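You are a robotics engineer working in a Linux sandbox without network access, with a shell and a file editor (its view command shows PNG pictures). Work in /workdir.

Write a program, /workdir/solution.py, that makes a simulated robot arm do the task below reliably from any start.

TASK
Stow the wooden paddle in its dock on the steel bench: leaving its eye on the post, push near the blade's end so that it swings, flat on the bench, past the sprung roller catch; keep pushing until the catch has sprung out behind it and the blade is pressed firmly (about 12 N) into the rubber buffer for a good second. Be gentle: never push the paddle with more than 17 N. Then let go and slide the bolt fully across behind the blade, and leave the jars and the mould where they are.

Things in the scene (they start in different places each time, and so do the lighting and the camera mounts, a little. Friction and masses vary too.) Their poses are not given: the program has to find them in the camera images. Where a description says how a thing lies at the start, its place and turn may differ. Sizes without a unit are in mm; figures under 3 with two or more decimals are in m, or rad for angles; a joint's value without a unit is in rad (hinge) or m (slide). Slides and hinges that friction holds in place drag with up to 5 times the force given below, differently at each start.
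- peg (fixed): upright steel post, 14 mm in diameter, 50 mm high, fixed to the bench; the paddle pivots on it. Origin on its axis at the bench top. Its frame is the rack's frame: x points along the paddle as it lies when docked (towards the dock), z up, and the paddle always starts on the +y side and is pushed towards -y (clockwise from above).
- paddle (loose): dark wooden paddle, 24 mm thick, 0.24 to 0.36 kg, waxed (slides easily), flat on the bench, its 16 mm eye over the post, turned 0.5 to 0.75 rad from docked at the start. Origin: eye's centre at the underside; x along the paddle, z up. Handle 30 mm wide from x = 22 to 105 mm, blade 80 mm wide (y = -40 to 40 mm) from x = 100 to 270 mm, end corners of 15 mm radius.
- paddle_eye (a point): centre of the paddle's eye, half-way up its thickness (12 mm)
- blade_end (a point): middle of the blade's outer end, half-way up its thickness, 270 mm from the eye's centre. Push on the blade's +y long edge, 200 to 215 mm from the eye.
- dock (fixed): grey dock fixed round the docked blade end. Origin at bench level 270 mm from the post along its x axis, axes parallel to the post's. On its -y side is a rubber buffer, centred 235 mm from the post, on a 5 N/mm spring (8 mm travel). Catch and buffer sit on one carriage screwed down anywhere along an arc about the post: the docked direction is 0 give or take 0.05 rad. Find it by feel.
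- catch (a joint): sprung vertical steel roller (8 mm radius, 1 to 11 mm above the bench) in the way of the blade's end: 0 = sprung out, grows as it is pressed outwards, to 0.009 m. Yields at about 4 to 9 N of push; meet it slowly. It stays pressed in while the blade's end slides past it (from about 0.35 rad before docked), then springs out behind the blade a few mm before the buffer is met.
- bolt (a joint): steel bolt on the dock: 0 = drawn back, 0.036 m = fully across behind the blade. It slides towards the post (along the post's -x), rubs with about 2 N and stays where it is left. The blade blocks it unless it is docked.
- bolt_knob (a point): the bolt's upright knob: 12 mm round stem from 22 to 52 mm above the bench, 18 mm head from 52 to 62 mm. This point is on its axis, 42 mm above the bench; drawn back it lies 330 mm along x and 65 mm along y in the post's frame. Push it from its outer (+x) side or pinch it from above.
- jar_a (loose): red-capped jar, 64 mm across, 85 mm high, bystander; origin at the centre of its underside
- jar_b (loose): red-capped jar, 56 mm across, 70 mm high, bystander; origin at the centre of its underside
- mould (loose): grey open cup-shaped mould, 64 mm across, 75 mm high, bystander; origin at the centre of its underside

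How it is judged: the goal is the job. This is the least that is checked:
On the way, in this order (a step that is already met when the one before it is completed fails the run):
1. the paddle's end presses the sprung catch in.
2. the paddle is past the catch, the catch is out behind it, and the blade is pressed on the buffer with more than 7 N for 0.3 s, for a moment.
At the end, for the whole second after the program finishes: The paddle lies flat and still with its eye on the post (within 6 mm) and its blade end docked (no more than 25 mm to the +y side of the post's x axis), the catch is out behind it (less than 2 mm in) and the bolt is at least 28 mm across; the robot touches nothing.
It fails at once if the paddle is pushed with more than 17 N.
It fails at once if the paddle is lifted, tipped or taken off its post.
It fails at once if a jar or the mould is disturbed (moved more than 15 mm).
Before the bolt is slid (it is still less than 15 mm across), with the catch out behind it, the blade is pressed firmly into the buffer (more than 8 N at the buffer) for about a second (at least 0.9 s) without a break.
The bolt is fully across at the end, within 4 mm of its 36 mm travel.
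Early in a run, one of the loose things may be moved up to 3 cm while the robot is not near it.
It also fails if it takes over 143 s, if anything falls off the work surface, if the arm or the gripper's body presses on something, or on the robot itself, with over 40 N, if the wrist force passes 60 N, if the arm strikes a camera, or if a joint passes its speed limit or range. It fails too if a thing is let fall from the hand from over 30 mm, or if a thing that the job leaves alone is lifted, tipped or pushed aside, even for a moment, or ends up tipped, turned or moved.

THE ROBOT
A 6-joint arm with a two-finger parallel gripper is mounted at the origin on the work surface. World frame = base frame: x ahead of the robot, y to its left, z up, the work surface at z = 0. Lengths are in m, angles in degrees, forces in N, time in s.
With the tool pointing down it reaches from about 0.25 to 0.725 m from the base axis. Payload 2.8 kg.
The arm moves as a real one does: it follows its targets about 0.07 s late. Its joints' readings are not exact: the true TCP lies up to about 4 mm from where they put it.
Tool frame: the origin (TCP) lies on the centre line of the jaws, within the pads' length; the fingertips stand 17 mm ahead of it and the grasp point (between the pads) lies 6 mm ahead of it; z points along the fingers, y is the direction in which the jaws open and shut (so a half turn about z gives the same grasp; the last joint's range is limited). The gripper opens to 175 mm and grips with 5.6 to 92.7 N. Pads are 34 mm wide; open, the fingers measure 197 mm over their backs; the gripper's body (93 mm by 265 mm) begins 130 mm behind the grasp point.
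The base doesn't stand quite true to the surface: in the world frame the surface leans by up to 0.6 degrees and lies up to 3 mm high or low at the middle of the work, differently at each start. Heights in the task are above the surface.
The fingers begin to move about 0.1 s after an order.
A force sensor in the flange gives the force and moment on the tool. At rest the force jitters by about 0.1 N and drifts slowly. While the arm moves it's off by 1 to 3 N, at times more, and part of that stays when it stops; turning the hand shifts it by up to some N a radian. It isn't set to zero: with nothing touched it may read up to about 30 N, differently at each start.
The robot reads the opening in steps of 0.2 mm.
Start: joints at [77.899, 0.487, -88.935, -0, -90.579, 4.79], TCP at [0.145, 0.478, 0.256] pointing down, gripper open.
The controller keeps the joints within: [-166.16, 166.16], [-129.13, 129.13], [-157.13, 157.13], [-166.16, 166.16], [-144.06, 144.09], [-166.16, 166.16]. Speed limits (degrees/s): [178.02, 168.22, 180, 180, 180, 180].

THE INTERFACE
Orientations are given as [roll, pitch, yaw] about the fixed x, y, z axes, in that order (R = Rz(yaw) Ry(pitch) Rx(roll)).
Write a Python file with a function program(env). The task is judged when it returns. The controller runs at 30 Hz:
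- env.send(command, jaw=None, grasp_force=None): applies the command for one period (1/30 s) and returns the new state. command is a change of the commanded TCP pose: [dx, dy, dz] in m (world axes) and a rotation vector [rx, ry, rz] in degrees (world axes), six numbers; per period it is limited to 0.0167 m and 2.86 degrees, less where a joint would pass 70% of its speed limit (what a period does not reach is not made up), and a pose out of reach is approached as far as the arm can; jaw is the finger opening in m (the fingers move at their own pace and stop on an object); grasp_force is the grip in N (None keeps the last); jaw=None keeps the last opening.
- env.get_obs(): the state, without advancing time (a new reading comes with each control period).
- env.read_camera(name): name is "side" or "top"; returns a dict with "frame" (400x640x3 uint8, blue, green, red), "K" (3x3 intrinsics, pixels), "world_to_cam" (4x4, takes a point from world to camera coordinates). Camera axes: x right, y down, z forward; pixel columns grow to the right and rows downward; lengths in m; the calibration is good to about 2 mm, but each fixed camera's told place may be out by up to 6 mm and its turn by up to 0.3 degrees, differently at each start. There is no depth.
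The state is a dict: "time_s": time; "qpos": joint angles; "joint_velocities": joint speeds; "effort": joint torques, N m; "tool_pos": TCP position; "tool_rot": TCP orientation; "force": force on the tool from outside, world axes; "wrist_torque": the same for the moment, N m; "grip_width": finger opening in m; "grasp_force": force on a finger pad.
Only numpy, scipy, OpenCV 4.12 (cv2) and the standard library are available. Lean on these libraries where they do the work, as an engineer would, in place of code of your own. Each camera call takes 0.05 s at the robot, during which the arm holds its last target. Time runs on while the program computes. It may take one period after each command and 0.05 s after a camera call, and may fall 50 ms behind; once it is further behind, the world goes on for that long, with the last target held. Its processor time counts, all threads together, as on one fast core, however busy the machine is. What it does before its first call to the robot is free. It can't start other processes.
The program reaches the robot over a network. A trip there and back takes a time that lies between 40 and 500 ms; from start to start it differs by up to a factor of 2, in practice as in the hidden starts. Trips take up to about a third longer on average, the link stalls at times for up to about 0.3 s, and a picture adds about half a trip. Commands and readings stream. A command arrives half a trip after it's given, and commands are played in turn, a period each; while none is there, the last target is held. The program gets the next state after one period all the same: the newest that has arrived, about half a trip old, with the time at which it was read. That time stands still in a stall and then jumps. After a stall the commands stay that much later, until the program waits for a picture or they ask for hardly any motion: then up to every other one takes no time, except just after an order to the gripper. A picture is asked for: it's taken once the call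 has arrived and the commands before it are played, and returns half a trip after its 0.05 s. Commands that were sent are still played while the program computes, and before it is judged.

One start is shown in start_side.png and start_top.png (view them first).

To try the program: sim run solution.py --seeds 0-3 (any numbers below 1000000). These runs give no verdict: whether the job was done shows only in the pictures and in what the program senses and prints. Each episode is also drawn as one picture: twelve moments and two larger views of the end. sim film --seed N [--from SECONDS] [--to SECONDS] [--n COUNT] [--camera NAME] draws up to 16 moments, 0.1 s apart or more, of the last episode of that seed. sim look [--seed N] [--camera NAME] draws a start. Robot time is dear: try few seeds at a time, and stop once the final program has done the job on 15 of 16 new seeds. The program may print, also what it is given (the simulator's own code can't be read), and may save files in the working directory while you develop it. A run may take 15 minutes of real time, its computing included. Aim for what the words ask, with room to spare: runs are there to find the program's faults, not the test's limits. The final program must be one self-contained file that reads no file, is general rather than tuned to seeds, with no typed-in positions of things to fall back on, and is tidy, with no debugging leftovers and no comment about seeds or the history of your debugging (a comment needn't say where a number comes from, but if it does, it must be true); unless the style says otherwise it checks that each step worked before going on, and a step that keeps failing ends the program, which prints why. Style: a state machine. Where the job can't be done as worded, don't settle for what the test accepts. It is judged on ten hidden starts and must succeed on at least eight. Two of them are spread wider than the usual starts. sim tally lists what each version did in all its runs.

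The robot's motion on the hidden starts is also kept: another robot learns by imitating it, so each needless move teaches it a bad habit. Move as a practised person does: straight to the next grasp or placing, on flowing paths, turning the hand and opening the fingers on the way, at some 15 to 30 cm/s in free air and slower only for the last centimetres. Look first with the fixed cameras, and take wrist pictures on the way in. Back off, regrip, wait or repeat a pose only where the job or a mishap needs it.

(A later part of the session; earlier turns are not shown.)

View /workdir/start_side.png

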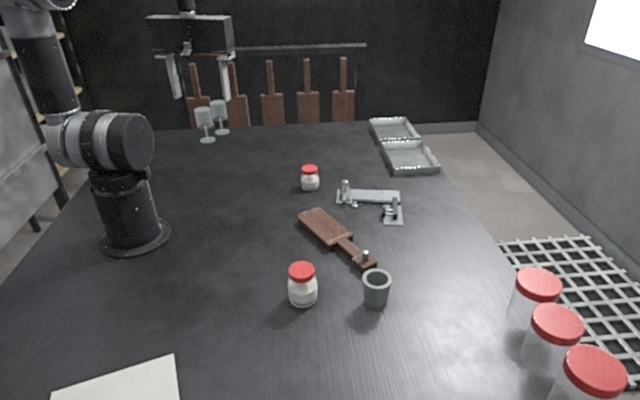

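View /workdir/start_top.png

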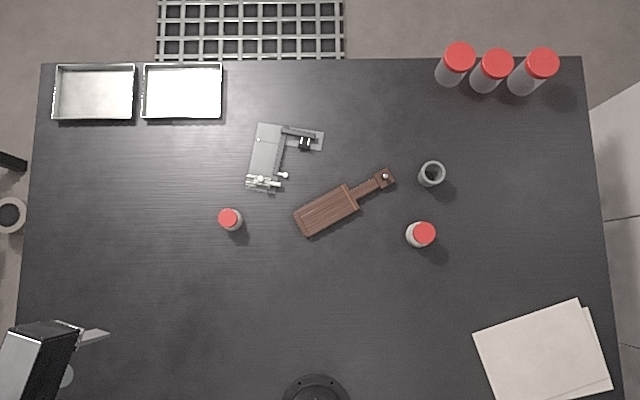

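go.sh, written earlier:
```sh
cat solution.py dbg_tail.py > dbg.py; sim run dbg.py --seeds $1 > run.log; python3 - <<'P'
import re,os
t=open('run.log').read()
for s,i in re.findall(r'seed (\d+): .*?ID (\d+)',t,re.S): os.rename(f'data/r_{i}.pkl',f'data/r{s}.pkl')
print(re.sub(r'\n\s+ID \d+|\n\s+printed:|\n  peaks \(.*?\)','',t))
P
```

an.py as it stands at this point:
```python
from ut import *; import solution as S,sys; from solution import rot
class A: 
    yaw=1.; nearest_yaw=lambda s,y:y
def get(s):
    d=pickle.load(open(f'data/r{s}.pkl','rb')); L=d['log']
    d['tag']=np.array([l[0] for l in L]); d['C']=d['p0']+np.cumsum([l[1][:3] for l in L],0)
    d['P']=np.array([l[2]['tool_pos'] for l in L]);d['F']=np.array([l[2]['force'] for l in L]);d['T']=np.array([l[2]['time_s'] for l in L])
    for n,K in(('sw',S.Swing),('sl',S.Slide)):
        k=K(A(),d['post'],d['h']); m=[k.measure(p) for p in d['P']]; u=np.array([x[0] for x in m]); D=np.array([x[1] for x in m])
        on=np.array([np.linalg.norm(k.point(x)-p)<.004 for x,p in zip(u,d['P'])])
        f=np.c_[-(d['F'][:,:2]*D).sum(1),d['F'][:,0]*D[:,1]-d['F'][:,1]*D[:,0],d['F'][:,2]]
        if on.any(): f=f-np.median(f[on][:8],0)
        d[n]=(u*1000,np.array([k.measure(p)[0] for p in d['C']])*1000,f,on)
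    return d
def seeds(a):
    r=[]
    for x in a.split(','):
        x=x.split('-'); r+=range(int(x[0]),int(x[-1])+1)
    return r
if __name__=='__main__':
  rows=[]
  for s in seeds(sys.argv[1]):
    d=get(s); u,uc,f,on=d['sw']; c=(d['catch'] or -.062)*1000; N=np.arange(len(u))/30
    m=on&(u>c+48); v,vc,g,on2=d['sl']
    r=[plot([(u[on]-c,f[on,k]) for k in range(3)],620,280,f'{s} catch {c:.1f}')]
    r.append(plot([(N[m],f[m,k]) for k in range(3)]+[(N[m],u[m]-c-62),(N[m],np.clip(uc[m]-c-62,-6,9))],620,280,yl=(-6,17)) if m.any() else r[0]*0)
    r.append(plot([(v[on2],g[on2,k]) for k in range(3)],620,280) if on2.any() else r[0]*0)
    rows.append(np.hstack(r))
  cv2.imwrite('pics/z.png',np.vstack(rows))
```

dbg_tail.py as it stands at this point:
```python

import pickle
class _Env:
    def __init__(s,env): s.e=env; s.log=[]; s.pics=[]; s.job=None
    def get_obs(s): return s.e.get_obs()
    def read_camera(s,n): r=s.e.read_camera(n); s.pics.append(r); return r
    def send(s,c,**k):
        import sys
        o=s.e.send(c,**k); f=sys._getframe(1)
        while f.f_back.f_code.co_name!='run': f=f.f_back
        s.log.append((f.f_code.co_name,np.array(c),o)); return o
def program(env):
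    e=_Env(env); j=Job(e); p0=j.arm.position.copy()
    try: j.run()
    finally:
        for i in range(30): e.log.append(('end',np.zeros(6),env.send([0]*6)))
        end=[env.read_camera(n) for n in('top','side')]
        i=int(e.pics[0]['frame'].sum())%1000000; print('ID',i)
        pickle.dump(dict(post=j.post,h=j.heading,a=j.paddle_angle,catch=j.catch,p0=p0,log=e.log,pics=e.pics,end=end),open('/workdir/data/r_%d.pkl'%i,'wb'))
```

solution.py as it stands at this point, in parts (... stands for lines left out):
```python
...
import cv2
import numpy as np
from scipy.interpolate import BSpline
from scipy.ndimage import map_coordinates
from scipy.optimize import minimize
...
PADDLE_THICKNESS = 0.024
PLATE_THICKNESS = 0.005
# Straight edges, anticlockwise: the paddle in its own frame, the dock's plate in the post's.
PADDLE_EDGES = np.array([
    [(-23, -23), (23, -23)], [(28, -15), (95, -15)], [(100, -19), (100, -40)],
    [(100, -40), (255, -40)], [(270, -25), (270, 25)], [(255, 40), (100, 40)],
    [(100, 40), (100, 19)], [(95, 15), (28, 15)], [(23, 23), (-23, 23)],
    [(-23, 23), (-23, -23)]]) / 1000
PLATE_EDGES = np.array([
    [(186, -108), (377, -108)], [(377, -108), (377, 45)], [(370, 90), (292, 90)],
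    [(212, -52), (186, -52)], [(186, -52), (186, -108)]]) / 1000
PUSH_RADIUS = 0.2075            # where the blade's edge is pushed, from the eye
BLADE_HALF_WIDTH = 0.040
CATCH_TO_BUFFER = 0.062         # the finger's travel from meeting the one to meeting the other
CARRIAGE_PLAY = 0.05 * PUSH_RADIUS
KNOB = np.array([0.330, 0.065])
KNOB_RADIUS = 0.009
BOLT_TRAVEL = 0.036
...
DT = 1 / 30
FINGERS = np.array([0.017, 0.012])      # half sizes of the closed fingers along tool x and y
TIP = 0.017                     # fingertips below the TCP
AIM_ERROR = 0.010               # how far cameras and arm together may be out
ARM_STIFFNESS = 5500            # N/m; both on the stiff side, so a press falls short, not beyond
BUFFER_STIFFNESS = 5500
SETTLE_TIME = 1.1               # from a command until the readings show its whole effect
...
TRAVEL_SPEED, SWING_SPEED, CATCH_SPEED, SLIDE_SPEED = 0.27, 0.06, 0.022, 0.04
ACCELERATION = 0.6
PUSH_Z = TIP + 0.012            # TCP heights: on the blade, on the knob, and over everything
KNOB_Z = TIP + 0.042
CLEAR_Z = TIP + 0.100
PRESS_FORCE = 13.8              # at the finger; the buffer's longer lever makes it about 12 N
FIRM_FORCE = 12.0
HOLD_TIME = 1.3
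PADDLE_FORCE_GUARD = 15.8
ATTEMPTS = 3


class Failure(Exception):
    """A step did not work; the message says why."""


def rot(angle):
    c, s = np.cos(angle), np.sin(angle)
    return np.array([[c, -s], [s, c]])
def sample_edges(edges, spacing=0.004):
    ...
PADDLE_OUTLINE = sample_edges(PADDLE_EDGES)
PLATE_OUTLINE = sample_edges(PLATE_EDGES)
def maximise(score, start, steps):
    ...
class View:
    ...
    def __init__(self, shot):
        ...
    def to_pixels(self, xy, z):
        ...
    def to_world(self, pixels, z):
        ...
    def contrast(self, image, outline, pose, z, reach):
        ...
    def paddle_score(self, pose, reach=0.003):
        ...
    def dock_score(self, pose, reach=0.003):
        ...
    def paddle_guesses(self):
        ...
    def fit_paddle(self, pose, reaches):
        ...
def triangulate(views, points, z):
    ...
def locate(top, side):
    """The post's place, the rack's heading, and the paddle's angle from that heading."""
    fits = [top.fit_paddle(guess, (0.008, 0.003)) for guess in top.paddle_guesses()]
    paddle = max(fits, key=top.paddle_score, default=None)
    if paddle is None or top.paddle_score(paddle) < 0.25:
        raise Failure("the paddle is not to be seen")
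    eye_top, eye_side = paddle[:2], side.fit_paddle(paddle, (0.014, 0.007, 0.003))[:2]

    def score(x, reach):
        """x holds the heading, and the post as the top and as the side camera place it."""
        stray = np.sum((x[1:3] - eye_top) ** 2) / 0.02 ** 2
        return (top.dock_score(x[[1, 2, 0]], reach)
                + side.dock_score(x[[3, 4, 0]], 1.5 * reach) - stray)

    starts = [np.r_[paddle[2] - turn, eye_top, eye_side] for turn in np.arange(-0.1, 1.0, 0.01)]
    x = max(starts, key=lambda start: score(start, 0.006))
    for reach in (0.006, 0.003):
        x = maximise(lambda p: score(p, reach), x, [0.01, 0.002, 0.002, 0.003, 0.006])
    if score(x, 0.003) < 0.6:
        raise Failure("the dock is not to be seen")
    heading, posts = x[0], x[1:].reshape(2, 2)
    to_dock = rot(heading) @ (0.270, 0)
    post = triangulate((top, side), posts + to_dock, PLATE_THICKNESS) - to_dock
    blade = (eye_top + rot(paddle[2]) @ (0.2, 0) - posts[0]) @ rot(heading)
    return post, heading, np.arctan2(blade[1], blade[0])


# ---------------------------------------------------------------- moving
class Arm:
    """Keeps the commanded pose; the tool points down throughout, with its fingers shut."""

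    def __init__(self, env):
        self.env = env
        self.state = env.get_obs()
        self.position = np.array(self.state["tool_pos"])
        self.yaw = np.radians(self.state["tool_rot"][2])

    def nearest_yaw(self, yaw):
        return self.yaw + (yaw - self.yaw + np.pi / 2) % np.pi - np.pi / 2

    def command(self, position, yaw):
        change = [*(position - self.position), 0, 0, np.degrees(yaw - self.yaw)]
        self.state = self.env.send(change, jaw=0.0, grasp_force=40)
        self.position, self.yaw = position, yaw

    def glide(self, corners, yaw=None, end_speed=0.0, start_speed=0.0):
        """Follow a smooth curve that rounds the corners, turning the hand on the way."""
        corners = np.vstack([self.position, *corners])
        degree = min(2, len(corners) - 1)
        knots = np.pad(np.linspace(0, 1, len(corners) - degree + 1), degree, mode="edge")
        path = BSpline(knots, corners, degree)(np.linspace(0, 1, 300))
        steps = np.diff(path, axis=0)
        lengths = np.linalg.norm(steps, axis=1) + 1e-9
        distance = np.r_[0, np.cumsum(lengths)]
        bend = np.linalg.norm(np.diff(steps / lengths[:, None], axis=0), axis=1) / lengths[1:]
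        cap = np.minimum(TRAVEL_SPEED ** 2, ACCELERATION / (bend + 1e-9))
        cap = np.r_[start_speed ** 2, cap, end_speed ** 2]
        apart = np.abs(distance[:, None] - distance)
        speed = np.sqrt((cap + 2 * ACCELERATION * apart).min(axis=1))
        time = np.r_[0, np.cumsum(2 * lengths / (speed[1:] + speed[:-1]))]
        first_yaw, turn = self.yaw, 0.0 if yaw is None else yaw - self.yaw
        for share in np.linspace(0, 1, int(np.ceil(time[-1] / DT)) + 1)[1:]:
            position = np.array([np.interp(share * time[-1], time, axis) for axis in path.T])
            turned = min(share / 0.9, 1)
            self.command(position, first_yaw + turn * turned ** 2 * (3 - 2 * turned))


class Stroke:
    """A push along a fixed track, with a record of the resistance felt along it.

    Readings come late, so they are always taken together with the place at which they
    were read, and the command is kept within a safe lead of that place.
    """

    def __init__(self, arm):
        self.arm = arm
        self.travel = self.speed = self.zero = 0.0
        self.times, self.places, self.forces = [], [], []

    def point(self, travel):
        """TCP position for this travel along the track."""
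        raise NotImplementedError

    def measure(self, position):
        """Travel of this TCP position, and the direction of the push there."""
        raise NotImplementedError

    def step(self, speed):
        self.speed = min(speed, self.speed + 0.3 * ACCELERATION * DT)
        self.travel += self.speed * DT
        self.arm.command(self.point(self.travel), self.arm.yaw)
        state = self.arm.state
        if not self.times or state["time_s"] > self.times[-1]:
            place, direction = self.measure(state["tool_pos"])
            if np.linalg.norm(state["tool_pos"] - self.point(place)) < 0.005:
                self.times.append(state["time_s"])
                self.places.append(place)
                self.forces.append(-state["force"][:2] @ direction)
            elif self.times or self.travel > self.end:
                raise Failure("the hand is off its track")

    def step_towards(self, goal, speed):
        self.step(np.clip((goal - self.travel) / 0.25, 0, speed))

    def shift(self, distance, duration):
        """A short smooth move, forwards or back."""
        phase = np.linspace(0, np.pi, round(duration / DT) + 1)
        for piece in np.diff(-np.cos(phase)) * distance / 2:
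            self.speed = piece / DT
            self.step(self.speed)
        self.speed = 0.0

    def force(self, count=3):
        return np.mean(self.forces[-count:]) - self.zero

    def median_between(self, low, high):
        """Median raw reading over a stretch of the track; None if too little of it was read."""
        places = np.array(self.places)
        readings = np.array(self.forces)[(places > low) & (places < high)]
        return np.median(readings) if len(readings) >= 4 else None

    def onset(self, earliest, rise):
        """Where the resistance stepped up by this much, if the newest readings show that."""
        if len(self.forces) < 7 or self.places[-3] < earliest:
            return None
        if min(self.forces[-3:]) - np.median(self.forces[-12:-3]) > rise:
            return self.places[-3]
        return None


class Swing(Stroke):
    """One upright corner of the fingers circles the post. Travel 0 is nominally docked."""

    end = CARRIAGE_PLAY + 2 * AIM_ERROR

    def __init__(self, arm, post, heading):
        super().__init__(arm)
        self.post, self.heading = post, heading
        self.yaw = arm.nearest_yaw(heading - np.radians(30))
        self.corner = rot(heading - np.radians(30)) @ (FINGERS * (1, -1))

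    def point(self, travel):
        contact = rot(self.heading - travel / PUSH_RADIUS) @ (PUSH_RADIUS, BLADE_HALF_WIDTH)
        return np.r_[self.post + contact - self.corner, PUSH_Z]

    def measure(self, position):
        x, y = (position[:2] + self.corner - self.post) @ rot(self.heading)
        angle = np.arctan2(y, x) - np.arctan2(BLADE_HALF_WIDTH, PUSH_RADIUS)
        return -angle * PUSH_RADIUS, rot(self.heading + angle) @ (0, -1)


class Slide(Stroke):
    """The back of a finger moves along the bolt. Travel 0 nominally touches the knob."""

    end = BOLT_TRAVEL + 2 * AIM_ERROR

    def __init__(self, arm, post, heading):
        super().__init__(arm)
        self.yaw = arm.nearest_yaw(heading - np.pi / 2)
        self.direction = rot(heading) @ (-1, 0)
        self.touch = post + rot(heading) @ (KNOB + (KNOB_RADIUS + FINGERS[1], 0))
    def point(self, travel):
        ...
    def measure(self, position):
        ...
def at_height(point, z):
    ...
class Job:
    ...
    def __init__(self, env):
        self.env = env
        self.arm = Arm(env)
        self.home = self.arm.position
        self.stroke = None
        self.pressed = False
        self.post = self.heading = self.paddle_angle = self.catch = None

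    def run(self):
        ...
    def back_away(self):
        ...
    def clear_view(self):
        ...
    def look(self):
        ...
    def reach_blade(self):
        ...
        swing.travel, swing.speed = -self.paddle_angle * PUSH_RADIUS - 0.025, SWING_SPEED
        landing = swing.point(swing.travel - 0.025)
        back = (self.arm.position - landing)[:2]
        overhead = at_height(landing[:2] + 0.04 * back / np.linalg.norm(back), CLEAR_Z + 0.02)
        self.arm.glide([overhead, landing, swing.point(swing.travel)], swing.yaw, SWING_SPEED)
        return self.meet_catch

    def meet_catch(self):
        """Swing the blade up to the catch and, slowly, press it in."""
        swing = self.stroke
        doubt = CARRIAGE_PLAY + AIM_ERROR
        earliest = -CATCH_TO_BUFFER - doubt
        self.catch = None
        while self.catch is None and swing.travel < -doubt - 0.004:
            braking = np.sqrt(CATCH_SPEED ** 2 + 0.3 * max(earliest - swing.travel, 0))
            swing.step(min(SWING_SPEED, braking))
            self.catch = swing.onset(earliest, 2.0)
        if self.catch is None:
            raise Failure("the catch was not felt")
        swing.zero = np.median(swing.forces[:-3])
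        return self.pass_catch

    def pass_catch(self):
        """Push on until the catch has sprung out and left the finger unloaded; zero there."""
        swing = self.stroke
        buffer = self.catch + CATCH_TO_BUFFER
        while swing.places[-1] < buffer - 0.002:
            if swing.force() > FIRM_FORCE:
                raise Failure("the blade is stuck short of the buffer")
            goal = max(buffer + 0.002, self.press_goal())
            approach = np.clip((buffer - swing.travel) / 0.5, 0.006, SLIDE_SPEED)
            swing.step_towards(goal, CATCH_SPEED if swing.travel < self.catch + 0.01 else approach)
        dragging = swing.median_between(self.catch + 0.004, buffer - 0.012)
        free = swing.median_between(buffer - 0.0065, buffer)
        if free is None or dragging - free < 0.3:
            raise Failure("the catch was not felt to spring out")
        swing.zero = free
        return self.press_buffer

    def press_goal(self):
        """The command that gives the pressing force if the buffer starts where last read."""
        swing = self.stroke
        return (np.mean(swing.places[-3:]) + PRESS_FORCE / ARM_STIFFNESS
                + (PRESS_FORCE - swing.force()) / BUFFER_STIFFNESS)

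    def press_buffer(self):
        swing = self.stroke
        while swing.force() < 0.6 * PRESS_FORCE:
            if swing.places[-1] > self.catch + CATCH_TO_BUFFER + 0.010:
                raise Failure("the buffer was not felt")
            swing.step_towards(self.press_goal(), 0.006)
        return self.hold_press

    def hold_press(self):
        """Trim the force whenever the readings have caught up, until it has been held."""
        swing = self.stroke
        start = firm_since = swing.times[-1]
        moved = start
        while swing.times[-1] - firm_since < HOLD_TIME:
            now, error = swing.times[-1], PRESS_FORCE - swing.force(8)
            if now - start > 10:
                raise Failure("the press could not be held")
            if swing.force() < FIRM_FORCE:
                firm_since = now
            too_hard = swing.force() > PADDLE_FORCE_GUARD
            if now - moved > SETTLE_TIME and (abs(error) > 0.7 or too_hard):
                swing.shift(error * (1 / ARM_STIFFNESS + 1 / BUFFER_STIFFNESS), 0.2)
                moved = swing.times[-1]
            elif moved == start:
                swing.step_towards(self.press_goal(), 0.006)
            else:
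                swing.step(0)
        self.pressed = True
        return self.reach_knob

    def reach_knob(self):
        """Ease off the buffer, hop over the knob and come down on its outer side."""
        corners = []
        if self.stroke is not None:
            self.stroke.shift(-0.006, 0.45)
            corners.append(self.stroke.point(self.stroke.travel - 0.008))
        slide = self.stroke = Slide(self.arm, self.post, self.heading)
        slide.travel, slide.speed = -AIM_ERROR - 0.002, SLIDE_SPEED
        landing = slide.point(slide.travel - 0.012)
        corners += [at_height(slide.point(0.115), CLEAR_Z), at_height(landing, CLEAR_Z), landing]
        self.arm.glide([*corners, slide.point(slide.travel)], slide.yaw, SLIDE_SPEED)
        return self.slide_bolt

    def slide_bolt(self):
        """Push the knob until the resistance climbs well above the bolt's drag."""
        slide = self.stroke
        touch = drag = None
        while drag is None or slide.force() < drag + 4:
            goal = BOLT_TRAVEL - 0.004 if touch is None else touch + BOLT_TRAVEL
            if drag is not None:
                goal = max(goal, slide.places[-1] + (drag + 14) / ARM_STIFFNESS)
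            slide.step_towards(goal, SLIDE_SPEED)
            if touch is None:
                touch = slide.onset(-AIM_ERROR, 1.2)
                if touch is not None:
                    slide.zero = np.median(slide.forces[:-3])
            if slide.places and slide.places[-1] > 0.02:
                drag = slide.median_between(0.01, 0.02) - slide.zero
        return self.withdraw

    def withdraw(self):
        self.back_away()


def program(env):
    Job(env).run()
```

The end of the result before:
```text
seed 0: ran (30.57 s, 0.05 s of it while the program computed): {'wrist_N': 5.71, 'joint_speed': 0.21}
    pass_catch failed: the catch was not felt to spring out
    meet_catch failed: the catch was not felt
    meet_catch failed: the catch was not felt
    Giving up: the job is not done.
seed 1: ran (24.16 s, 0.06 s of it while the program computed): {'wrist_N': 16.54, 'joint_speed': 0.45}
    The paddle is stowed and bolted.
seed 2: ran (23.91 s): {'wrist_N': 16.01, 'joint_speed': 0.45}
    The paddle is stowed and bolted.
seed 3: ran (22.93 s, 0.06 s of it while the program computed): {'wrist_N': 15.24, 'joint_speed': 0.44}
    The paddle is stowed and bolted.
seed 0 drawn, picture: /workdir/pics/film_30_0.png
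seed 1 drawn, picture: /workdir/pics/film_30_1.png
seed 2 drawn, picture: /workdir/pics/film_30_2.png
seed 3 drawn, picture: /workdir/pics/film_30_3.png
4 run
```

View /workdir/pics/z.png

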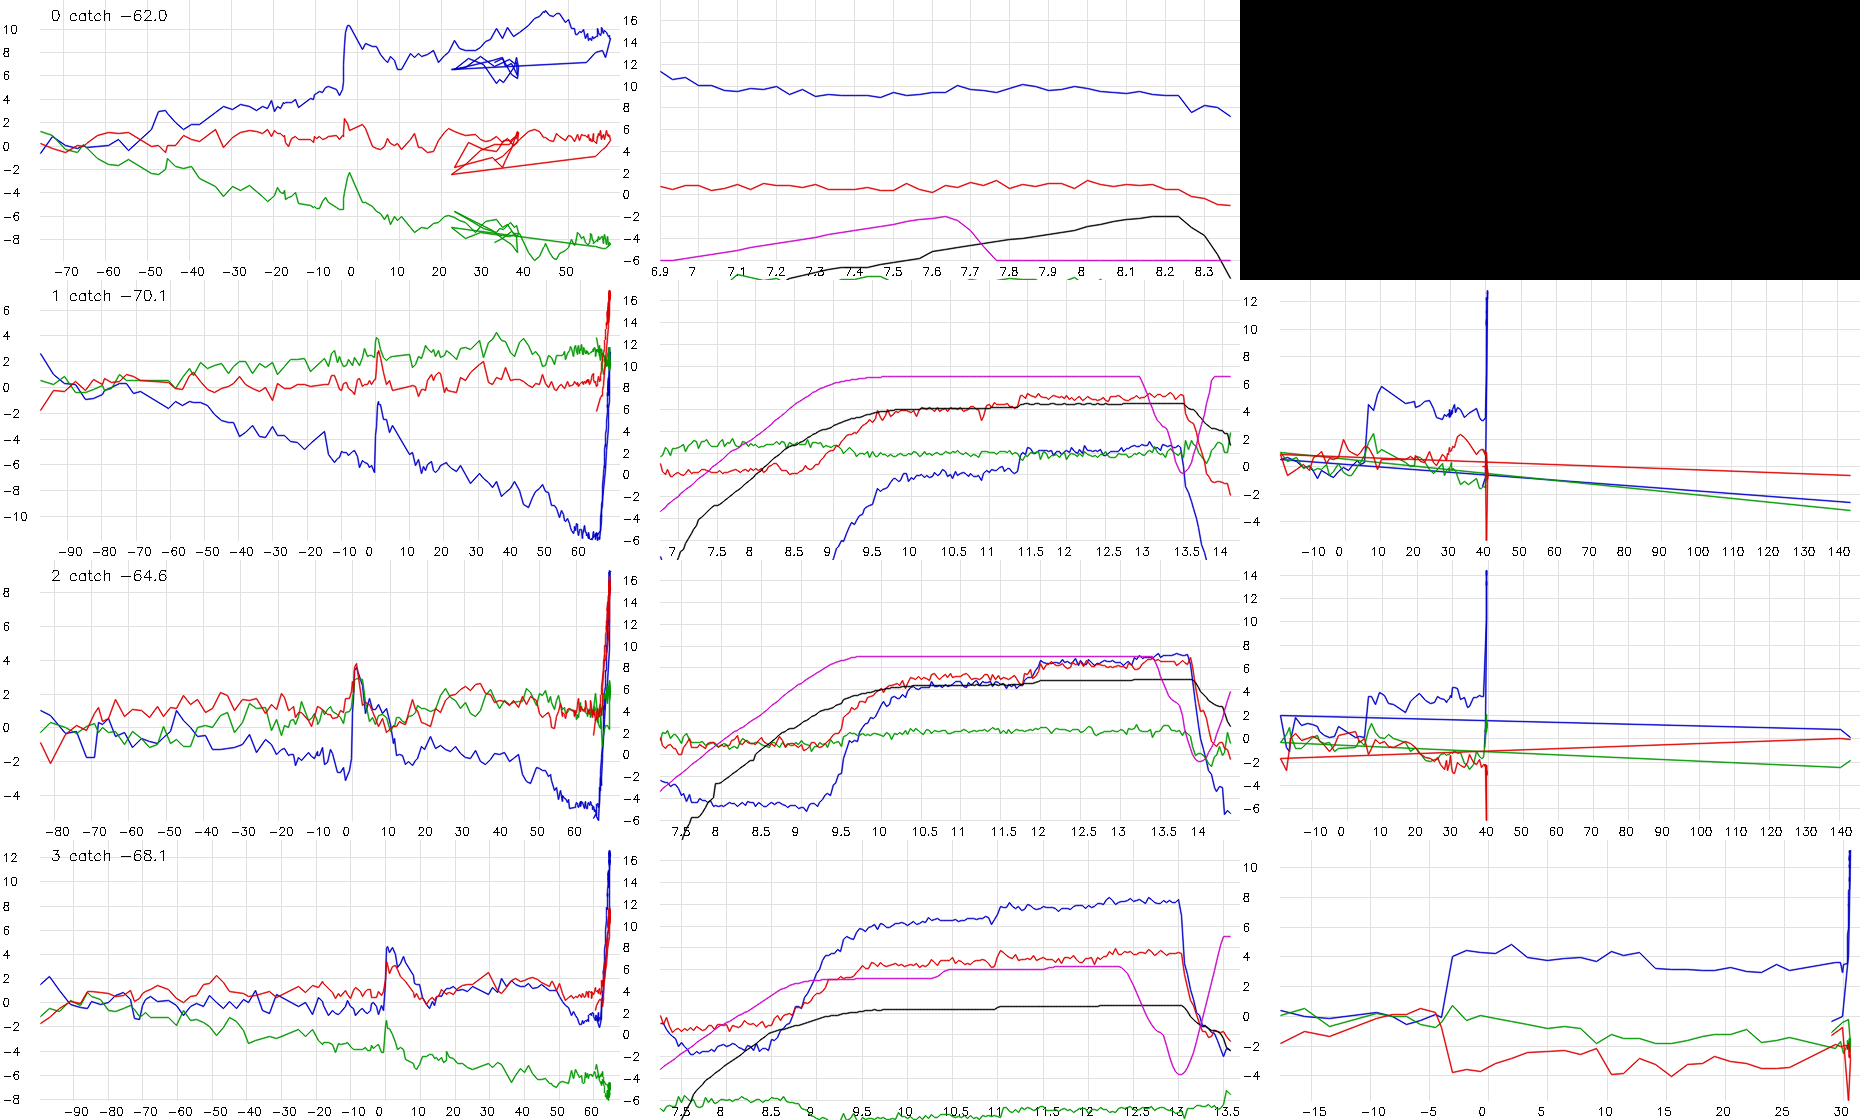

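```bash
cd /workdir; python3 - <<'E'
s=open('an.py').read()
s=s.replace("""        f=np.c_[-(d['F'][:,:2]*D).sum(1),d['F'][:,0]*D[:,1]-d['F'][:,1]*D[:,0],d['F'][:,2]]
        if on.any(): f=f-np.median(f[on][:8],0)
""","""        if n=='sl': on&=u<.06
        F=d['F']-(np.median(d['F'][on][:10],0) if on.any() else 0)
        f=np.c_[-(F[:,:2]*D).sum(1),F[:,0]*D[:,1]-F[:,1]*D[:,0],F[:,2]]
""").replace("<.004 for","<.005 for").replace("np.clip(uc[m]-c-62,-6,9)","np.clip(uc[m]-c-62,-6,16)")
open('an.py','w').write(s)
s=open('solution.py').read()+open('dbg_tail.py').read()
s=s.replace("""        self.pressed = True
""","""        p=self.arm.position.copy()
        for i in range(90): self.arm.command(p+[0,0,.0016*i/90],self.arm.yaw)
        for i in range(30): self.arm.command(p+[0,0,.0016],self.arm.yaw)
        self.pressed = True
""").replace("""    def withdraw(self):
        self.back_away()
""","""    def withdraw(self):
        self.back_away(); self.clear_view()
""")
open('t4.py','w').write(s)
E
python3 an.py 0-3; cp pics/z.png pics/z0.png; sim run t4.py --seeds 2 | tee run.log; mv data/r_$(grep -o 'ID.*' run.log|cut -c4-).pkl data/r102.pkl
python3 - <<'E'
from an import *
d=get(102);u,uc,f,on=d['sw'];m=d['tag']=='hold_press';m[np.flatnonzero(m)[-1]:][:40]=True;N=np.arange(len(u))/30
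a=plot([(N[m],f[m,k]) for k in range(3)]+[(N[m],(d['P'][m,2]-.029)*1e4),(N[m],(d['C'][m,2]-.029)*1e4)],1200,400,yl=(-5,18))
ims=[rect(c,.22,.37,.02,.11,z,.00025,[*d['post'],d['h']]) for z in (.062,) for c in(d['pics'][0],d['end'][0])]
for im in ims:
  for x in range(0,600,40): cv2.line(im,(x,0),(x,30),(0,255,0))
cv2.imwrite('pics/z.png',np.vstack([a,np.hstack([i[:,:600] for i in ims])]))
E
```

View /workdir/pics/z0.png

View /workdir/pics/z.png

```text
seed 2: ran (30.58 s, 0.05 s of it while the program computed)
  peaks (forces smoothed over 0.04 s; joint_speed as a share of its limit): {'wrist_N': 16.26, 'joint_speed': 0.45}
  printed:
    The paddle is stowed and bolted.
    ID 327526
seed 2 drawn, picture: /workdir/pics/film_31_2.png
1 run
```

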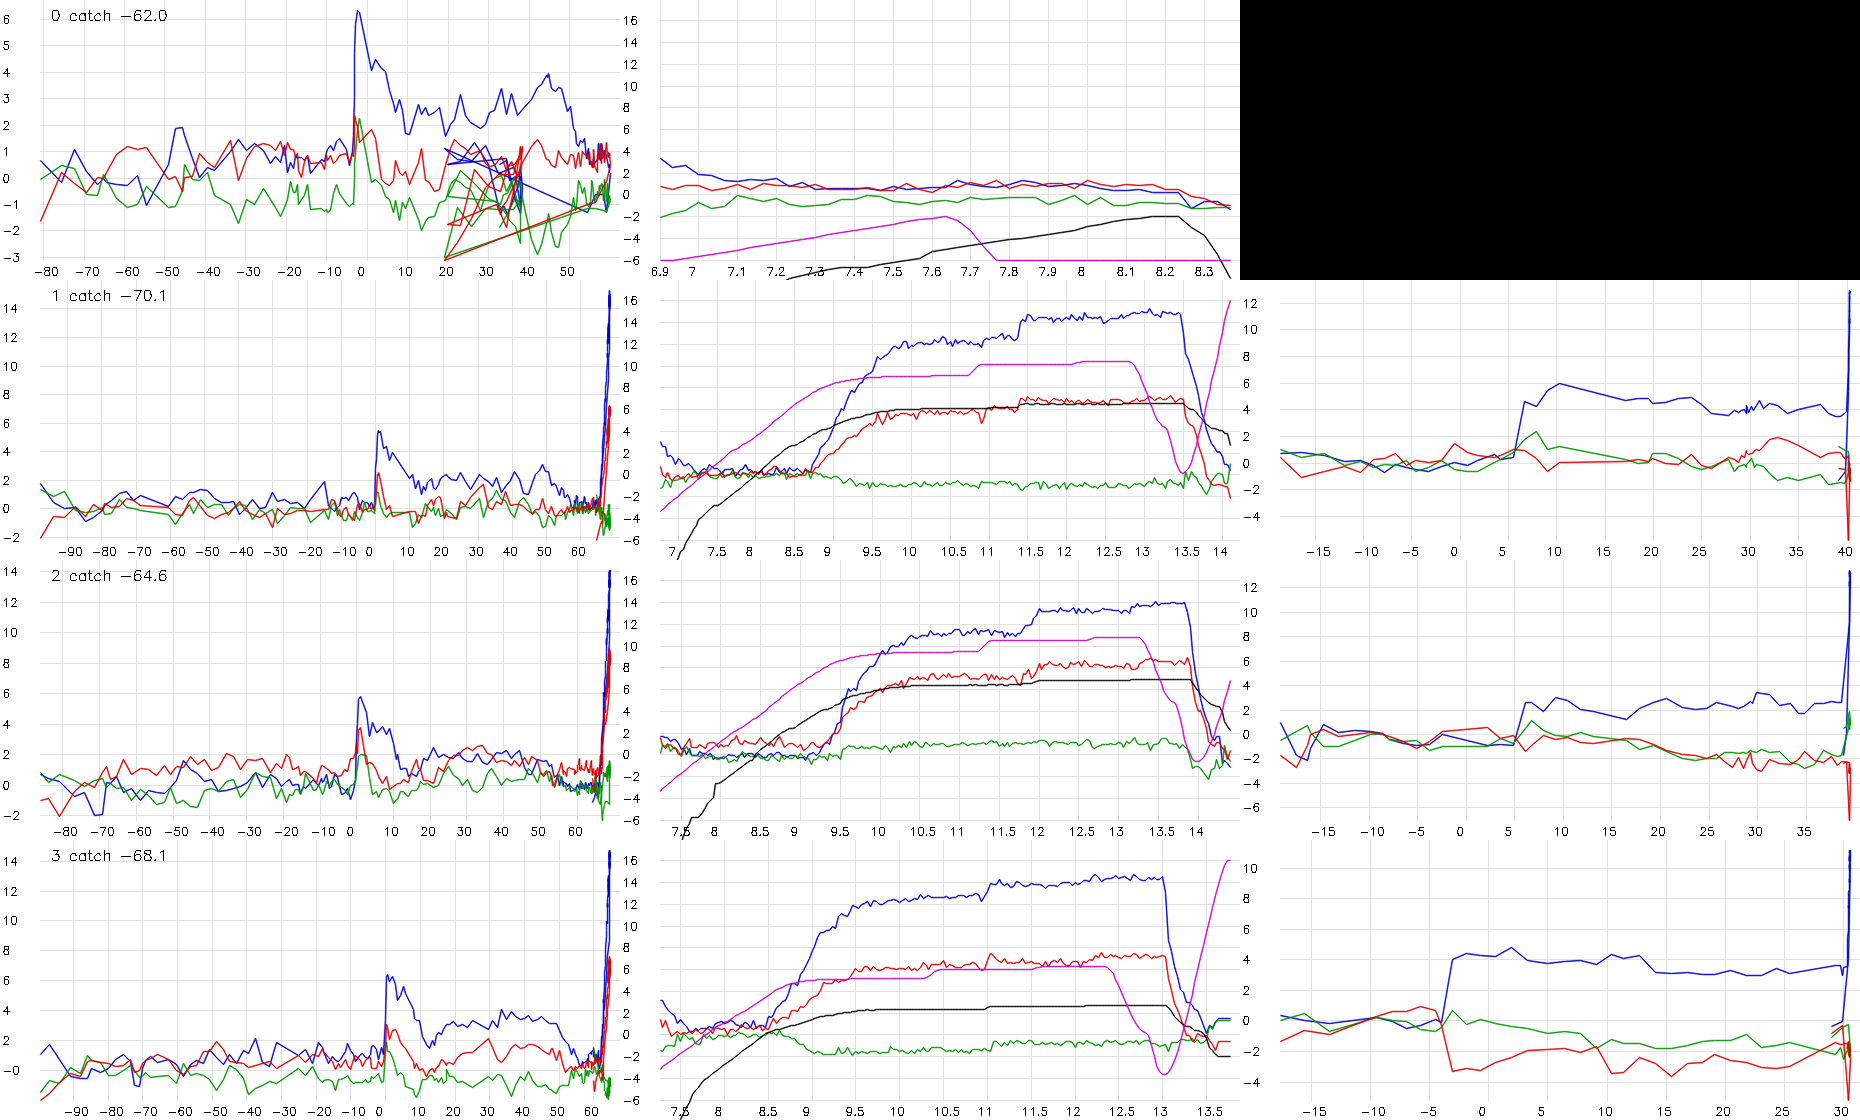

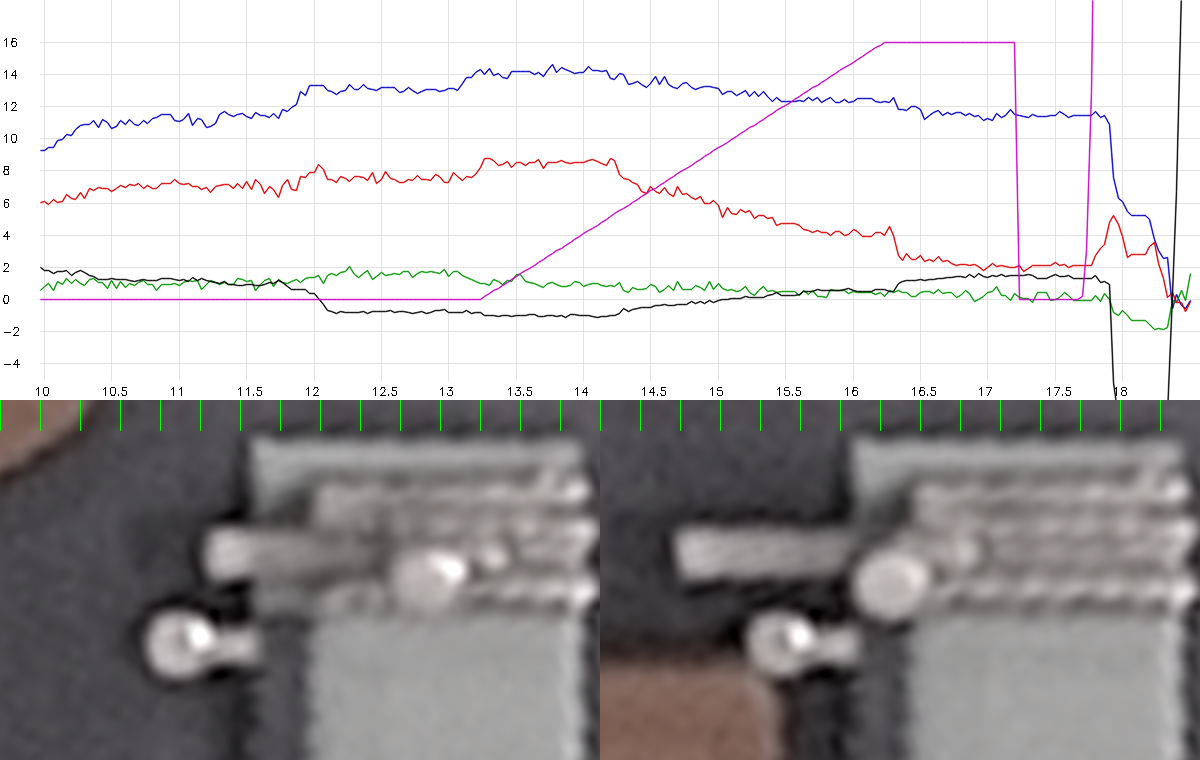

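```bash
cd /workdir; python3 - <<'E'
s=open('solution.py').read()
s=s.replace('''    [(186, -108), (377, -108)], [(377, -108), (377, 45)], [(370, 90), (292, 90)],
    [(212, -52), (186, -52)], [(186, -52), (186, -108)]]) / 1000''','''    [(185, -108), (376, -108)], [(376, -108), (376, 45)], [(370, 90), (292, 90)],
    [(212, -52), (185, -52)], [(185, -52), (185, -108)]]) / 1000''')
a=s.index("PUSH_RADIUS = "); b=s.index("class Failure")
s=s[:a]+'''PUSH_RADIUS = 0.207             # where the blade's edge is pushed, from the eye
BLADE_HALF_WIDTH = 0.040
CATCH_TO_BUFFER = 0.064         # the finger's travel from meeting the one to meeting the other
CARRIAGE_PLAY = 0.05 * PUSH_RADIUS
BUFFER_STIFFNESS = 5500         # N/m, as felt at the finger
KNOB = np.array([0.330, 0.065])
KNOB_RADIUS = 0.009
BOLT_TRAVEL = 0.036

# ---------------------------------------------------------------- the robot
DT = 1 / 30
FINGERS = np.array([0.017, 0.012])      # half sizes of the closed fingers along tool x and y
TIP = 0.017                     # fingertips below the TCP
AIM_ERROR = 0.010               # how far cameras and arm together may be out
ARM_STIFFNESS = 4500            # N/m, horizontally
# The arm sags as it pushes. Force on the buffered blade (forward, down) per metre of
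# command (forward, up):
PRESS_STIFFNESS = np.array([[2450, -1700], [1250, -4000]])
SETTLE_TIME = 1.1               # from a command until the readings show its whole effect

# ---------------------------------------------------------------- the plan
TRAVEL_SPEED, SWING_SPEED, SLIDE_SPEED, CATCH_SPEED, FEEL_SPEED = 0.27, 0.06, 0.035, 0.022, 0.007
ACCELERATION = 0.6
PUSH_Z = TIP + 0.012            # TCP heights: on the blade, on the knob, and over everything
KNOB_Z = TIP + 0.042
CLEAR_Z = TIP + 0.100
FEEL_LEAD = 0.0045              # how far a command may run ahead of the last place felt
PRESS = np.array([13.6, 2.0])   # forward, down; the buffer's longer lever makes it about 12 N
FIRM_FORCE = 12.0
HOLD_TIME = 1.2
PADDLE_GUARD, BOLT_GUARD = 16.0, 32.0
ATTEMPTS = 3


'''+s[b:]
a=s.index("class Stroke:"); b=s.index("class Swing(")
s=s[:a]+'''class Stroke:
    """A push along a fixed track, with a record of the force felt along it.

    Readings come late, so each is kept with the place at which it was read.
    """

    end = guard = None          # the travel and the force that must not be passed

    def __init__(self, arm):
        self.arm = arm
        self.travel = self.lift = self.speed = 0.0
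        self.periods = 0
        self.zero = None
        self.times, self.places, self.directions, self.readings = [], [], [], []

    def point(self, travel):
        """TCP position for this travel along the track."""
        raise NotImplementedError

    def measure(self, position):
        """Travel of this TCP position, and the direction of the push there."""
        raise NotImplementedError

    def command(self, travel, lift):
        self.speed, self.travel, self.lift = (travel - self.travel) / DT, travel, lift
        self.arm.command(self.point(travel) + (0, 0, lift), self.arm.yaw)
        self.periods += 1
        self.record(self.arm.state)

    def record(self, state):
        place, direction = self.measure(state["tool_pos"])
        stray = np.linalg.norm(state["tool_pos"] - self.point(place))
        if stray > (0.008 if self.times else 0.004):
            if self.times or self.periods * DT > 2:
                raise Failure("the hand is off its track")
        elif not self.times or state["time_s"] > self.times[-1]:
            self.times.append(state["time_s"])
            self.places.append(place)
            self.directions.append(direction)
            self.readings.append(state["force"])
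            if self.zero is None:
                self.zero = state["force"]

    def advance(self, goal, speed):
        """One period towards the goal, easing in and out."""
        speed = np.clip((goal - self.travel) / 0.2, 0, speed)
        self.command(self.travel + min(speed, self.speed + 0.3 * ACCELERATION * DT) * DT, self.lift)
        if self.places and self.places[-1] > self.end:
            raise Failure("no stop was felt")
        if self.places and self.force()[0] > self.guard:
            raise Failure(f"the force rose to {self.force()[0]:.0f} N")

    def shift(self, forward, up, duration, stop=True):
        """A short move that starts gently and either stops gently or runs on."""
        travel, lift = self.travel, self.lift
        for t in np.linspace(0, 1, round(duration / DT) + 1)[1:]:
            share = t * t * (3 - 2 * t) if stop else t * t
            self.command(travel + share * forward, lift + share * up)

    def forces(self):
        """What the finger has exerted, (forward, down) for each reading."""
        net = np.array(self.readings) - self.zero
        return np.c_[-(net[:, :2] * self.directions).sum(axis=1), net[:, 2]]

    def force(self, count=3):
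        return self.forces()[-count:].mean(axis=0)

    def between(self, low, high):
        return np.flatnonzero((np.array(self.places) > low) & (np.array(self.places) < high))

    def resistance(self, low, high):
        """Median forward force over a stretch of the track; NaN if too little of it was read."""
        stretch = self.between(low, high)
        return np.median(self.forces()[stretch, 0]) if len(stretch) >= 3 else np.nan

    def tare(self, low, high):
        self.zero = np.median(np.array(self.readings)[self.between(low, high)], axis=0)

    def onset(self, earliest, rise):
        """The last free place, if the newest readings show a step in the force; else None."""
        if len(self.places) < 7 or self.places[-3] < earliest:
            return None
        recent = self.forces()[-12:, 0]
        return self.places[-4] if recent[-3:].min() - np.median(recent[:-3]) > rise else None


'''+s[b:]
s=s.replace("    end = CARRIAGE_PLAY + 2 * AIM_ERROR\n","    end, guard = CARRIAGE_PLAY + 2 * AIM_ERROR, PADDLE_GUARD\n")
s=s.replace("    end = BOLT_TRAVEL + 2 * AIM_ERROR\n","    end, guard = BOLT_TRAVEL + 2 * AIM_ERROR, BOLT_GUARD\n")
s=s.replace("self.post = self.heading = self.paddle_angle = self.catch = None","self.post = self.heading = self.paddle_angle = None\n        self.catch = self.buffer = self.knob = None     # travels at which they were felt")
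a=s.index("    def meet_catch"); b=s.index("    def withdraw")
s=s[:a]+'''    def meet_catch(self):
        """Swing the blade up to the catch and, slowly, press it in."""
        swing = self.stroke
        doubt = CARRIAGE_PLAY + AIM_ERROR
        earliest = -CATCH_TO_BUFFER - doubt
        self.catch = None
        while self.catch is None and swing.travel < -doubt - 0.004:
            braking = np.sqrt(CATCH_SPEED ** 2 + 0.3 * max(earliest - swing.travel, 0))
            swing.advance(np.inf, min(SWING_SPEED, braking))
            self.catch = swing.onset(earliest, 2.3)
        if self.catch is not None:
            swing.tare(self.catch - 0.015, self.catch + 0.0001)
        return self.meet_buffer

    def meet_buffer(self):
        """Carry the blade past the catch, then feel for the buffer.

        The catch springs out and leaves the finger unloaded just short of the buffer,
        which is where the force sensor is zeroed for the press.
        """
        swing = self.stroke
        safe = -CARRIAGE_PLAY - AIM_ERROR if self.catch is None else self.catch + CATCH_TO_BUFFER
        while True:
            speed = np.clip((safe - swing.travel) / 0.4, FEEL_SPEED, SLIDE_SPEED)
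            felt = swing.places[-1] if swing.places else swing.travel - FEEL_LEAD
            swing.advance(max(safe, felt + FEEL_LEAD), speed)
            if swing.places and felt > safe - 0.008:
                if swing.force()[0] - swing.resistance(felt - 0.006, felt - 0.001) > 3.5:
                    break
            elif swing.places and swing.force()[0] > FIRM_FORCE:
                raise Failure("the blade is stuck short of the buffer")
        swing.tare(felt - 0.006, felt - 0.001)
        self.buffer = np.mean(swing.places[-3:]) - swing.force()[0] / BUFFER_STIFFNESS
        if self.catch is None and swing.resistance(self.buffer - 0.025, self.buffer - 0.012) < 0.5:
            raise Failure("the catch was felt neither to yield nor to spring out")
        return self.press_buffer

    def press_buffer(self):
        """Lean in, and trim the force when the readings have caught up, until it has held."""
        swing = self.stroke
        forward, up = np.linalg.solve(PRESS_STIFFNESS, PRESS)
        swing.shift(self.buffer + forward - swing.travel, up, 0.6)
        start = moved = firm_since = swing.times[-1]
        while swing.times[-1] - firm_since < HOLD_TIME:
            swing.advance(swing.travel, 0)
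            now, error = swing.times[-1], PRESS - swing.force(8)
            if now - start > 10:
                raise Failure("the press could not be held")
            if swing.force()[0] < FIRM_FORCE:
                firm_since = now
            if now - moved > SETTLE_TIME and np.any(np.abs(error) > (0.9, 2.5)):
                swing.shift(*np.linalg.solve(PRESS_STIFFNESS, error), 0.3)
                moved = swing.times[-1]
        self.pressed = True
        return self.reach_knob

    def reach_knob(self):
        """Ease off the buffer, hop over the knob and come down on its outer side."""
        swing, corners, speed = self.stroke, [], 0.0
        if swing is not None:
            swing.shift(self.buffer - 0.002 - swing.travel, -swing.lift, 0.5, stop=False)
            corners, speed = [swing.point(swing.travel - 0.008)], -swing.speed
        slide = self.stroke = Slide(self.arm, self.post, self.heading)
        slide.travel, slide.speed = -AIM_ERROR - 0.002, SLIDE_SPEED
        landing = slide.point(slide.travel - 0.012)
        corners += [at_height(slide.point(0.115), CLEAR_Z), at_height(landing, CLEAR_Z),
                    landing, slide.point(slide.travel)]
        self.arm.glide(corners, slide.yaw, SLIDE_SPEED, speed)
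        return self.slide_bolt

    def slide_bolt(self):
        """Push the knob until, a full travel on, the force climbs well above the bolt's drag."""
        slide = self.stroke
        while True:
            if self.knob is None:
                safe, far_enough = BOLT_TRAVEL - 0.003, BOLT_TRAVEL - AIM_ERROR
            else:
                safe, far_enough = self.knob + BOLT_TRAVEL + 0.002, self.knob + BOLT_TRAVEL - 0.004
            felt = slide.places[-1] if slide.places else -np.inf
            speed = np.clip((safe - slide.travel) / 0.3, FEEL_SPEED, SLIDE_SPEED)
            slide.advance(max(safe, felt + FEEL_LEAD), speed)
            if self.knob is None and felt < AIM_ERROR + 0.005:
                self.knob = slide.onset(-AIM_ERROR, 1.4)
            if felt > far_enough:
                if slide.force()[0] - slide.resistance(felt - 0.015, felt - 0.001) > 5:
                    return self.withdraw

'''+s[b:]
open('solution.py','w').write(s)
E
cat >> an.py <<'E'
  for s in seeds(sys.argv[1]):
    d=get(s);u,uc,f,on=d['sw'];v,vc,g,on2=d['sl'];tag=d['tag']
    if not (tag=='slide_bolt').any(): continue
    k=np.flatnonzero(on&(f[:,0]>7.5))[0]; ub=u[k]-f[k,0]/5.5; z=np.median(f[on&(u>ub-6)&(u<ub-1)&(np.arange(len(u))<k)],0); f=f-z
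    T=d['T']; hi=on&(f[:,0]>11.5); sm=np.convolve(np.linalg.norm(f,axis=1)*on,np.ones(3)/3,'same')
    j=np.flatnonzero(hi)[-1]; after=f[j+12:j+18,0].mean()
    print(s,'catch %.1f gap %.1f pk %.1f| hold %.2fs Fn %.1f Fz %.1f max|F| %.1f depth %.1f after %.1f| knob %.1f stop %.1f Fb %.1f | t %.1f'%((d['catch'] or 0)*1e3,ub-(d['catch'] or 0)*1e3,f[on&(u<ub-5),0].max(),np.ptp(T[hi]),np.median(f[hi,0]),np.median(f[hi,2]),sm.max(),u[hi].max()-ub,after,(d.get('knob') or np.nan)*1e3,v[on2].max(),g[on2,0].max(),T[tag=='withdraw'][-1]),{t:round((tag==t).sum()/30,1) for t in dict.fromkeys(tag)}.values())
E
sed -i 's/catch=j.catch,/catch=j.catch,knob=j.knob,/' dbg_tail.py
bash go.sh 0,4-6 | grep -v drawn; python3 an.py 0,4-6
```

View /workdir/pics/z.png

```text
seed 0: ran (21.52 s): {'wrist_N': 15.6, 'joint_speed': 0.44}
    The paddle is stowed and bolted.
seed 4: ran (22.37 s, 0.06 s of it while the program computed): {'wrist_N': 16.31, 'joint_speed': 0.46}
    The paddle is stowed and bolted.
seed 5: ran (24.62 s, 0.05 s of it while the program computed): {'wrist_N': 18.34, 'joint_speed': 0.47}
    The paddle is stowed and bolted.
seed 6: ran (22.77 s): {'wrist_N': 16.94, 'joint_speed': 0.46}
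    The paddle is stowed and bolted.
4 run

0 catch -65.7 gap 65.0 pk 6.1| hold 1.98s Fn 13.3 Fz 0.6 max|F| 13.7 depth 2.7 after -0.5| knob 2.2 stop 38.3 Fb 15.2 | t 17.6 dict_values([np.float64(3.0), np.float64(2.4), np.float64(3.1), np.float64(2.0), np.float64(2.2), np.float64(3.1), np.float64(0.7), np.float64(1.0)])
4 catch -55.8 gap 63.6 pk 5.2| hold 2.15s Fn 12.5 Fz -0.3 max|F| 13.1 depth 2.6 after 0.1| knob -2.0 stop 33.9 Fb 16.8 | t 18.5 dict_values([np.float64(3.2), np.float64(3.3), np.float64(2.9), np.float64(2.2), np.float64(2.2), np.float64(2.6), np.float64(0.7), np.float64(1.0)])
5 catch -62.4 gap 64.5 pk 5.8| hold 3.64s Fn 12.7 Fz 2.6 max|F| 13.5 depth 2.7 after -0.9| knob 2.6 stop 37.4 Fb 18.0 | t 20.1 dict_values([np.float64(2.9), np.float64(2.9), np.float64(3.2), np.float64(3.9), np.float64(2.2), np.float64(2.8), np.float64(0.7), np.float64(1.0)])
6 catch -65.8 gap 63.4 pk 6.2| hold 3.27s Fn 12.7 Fz 2.3 max|F| 13.6 depth 2.7 after -0.7| knob 0.2 stop 35.2 Fb 16.9 | t 18.9 dict_values([np.float64(3.1), np.float64(3.0), np.float64(2.8), np.float64(3.5), np.float64(2.2), np.float64(2.5), np.float64(0.7), np.float64(1.0)])
```

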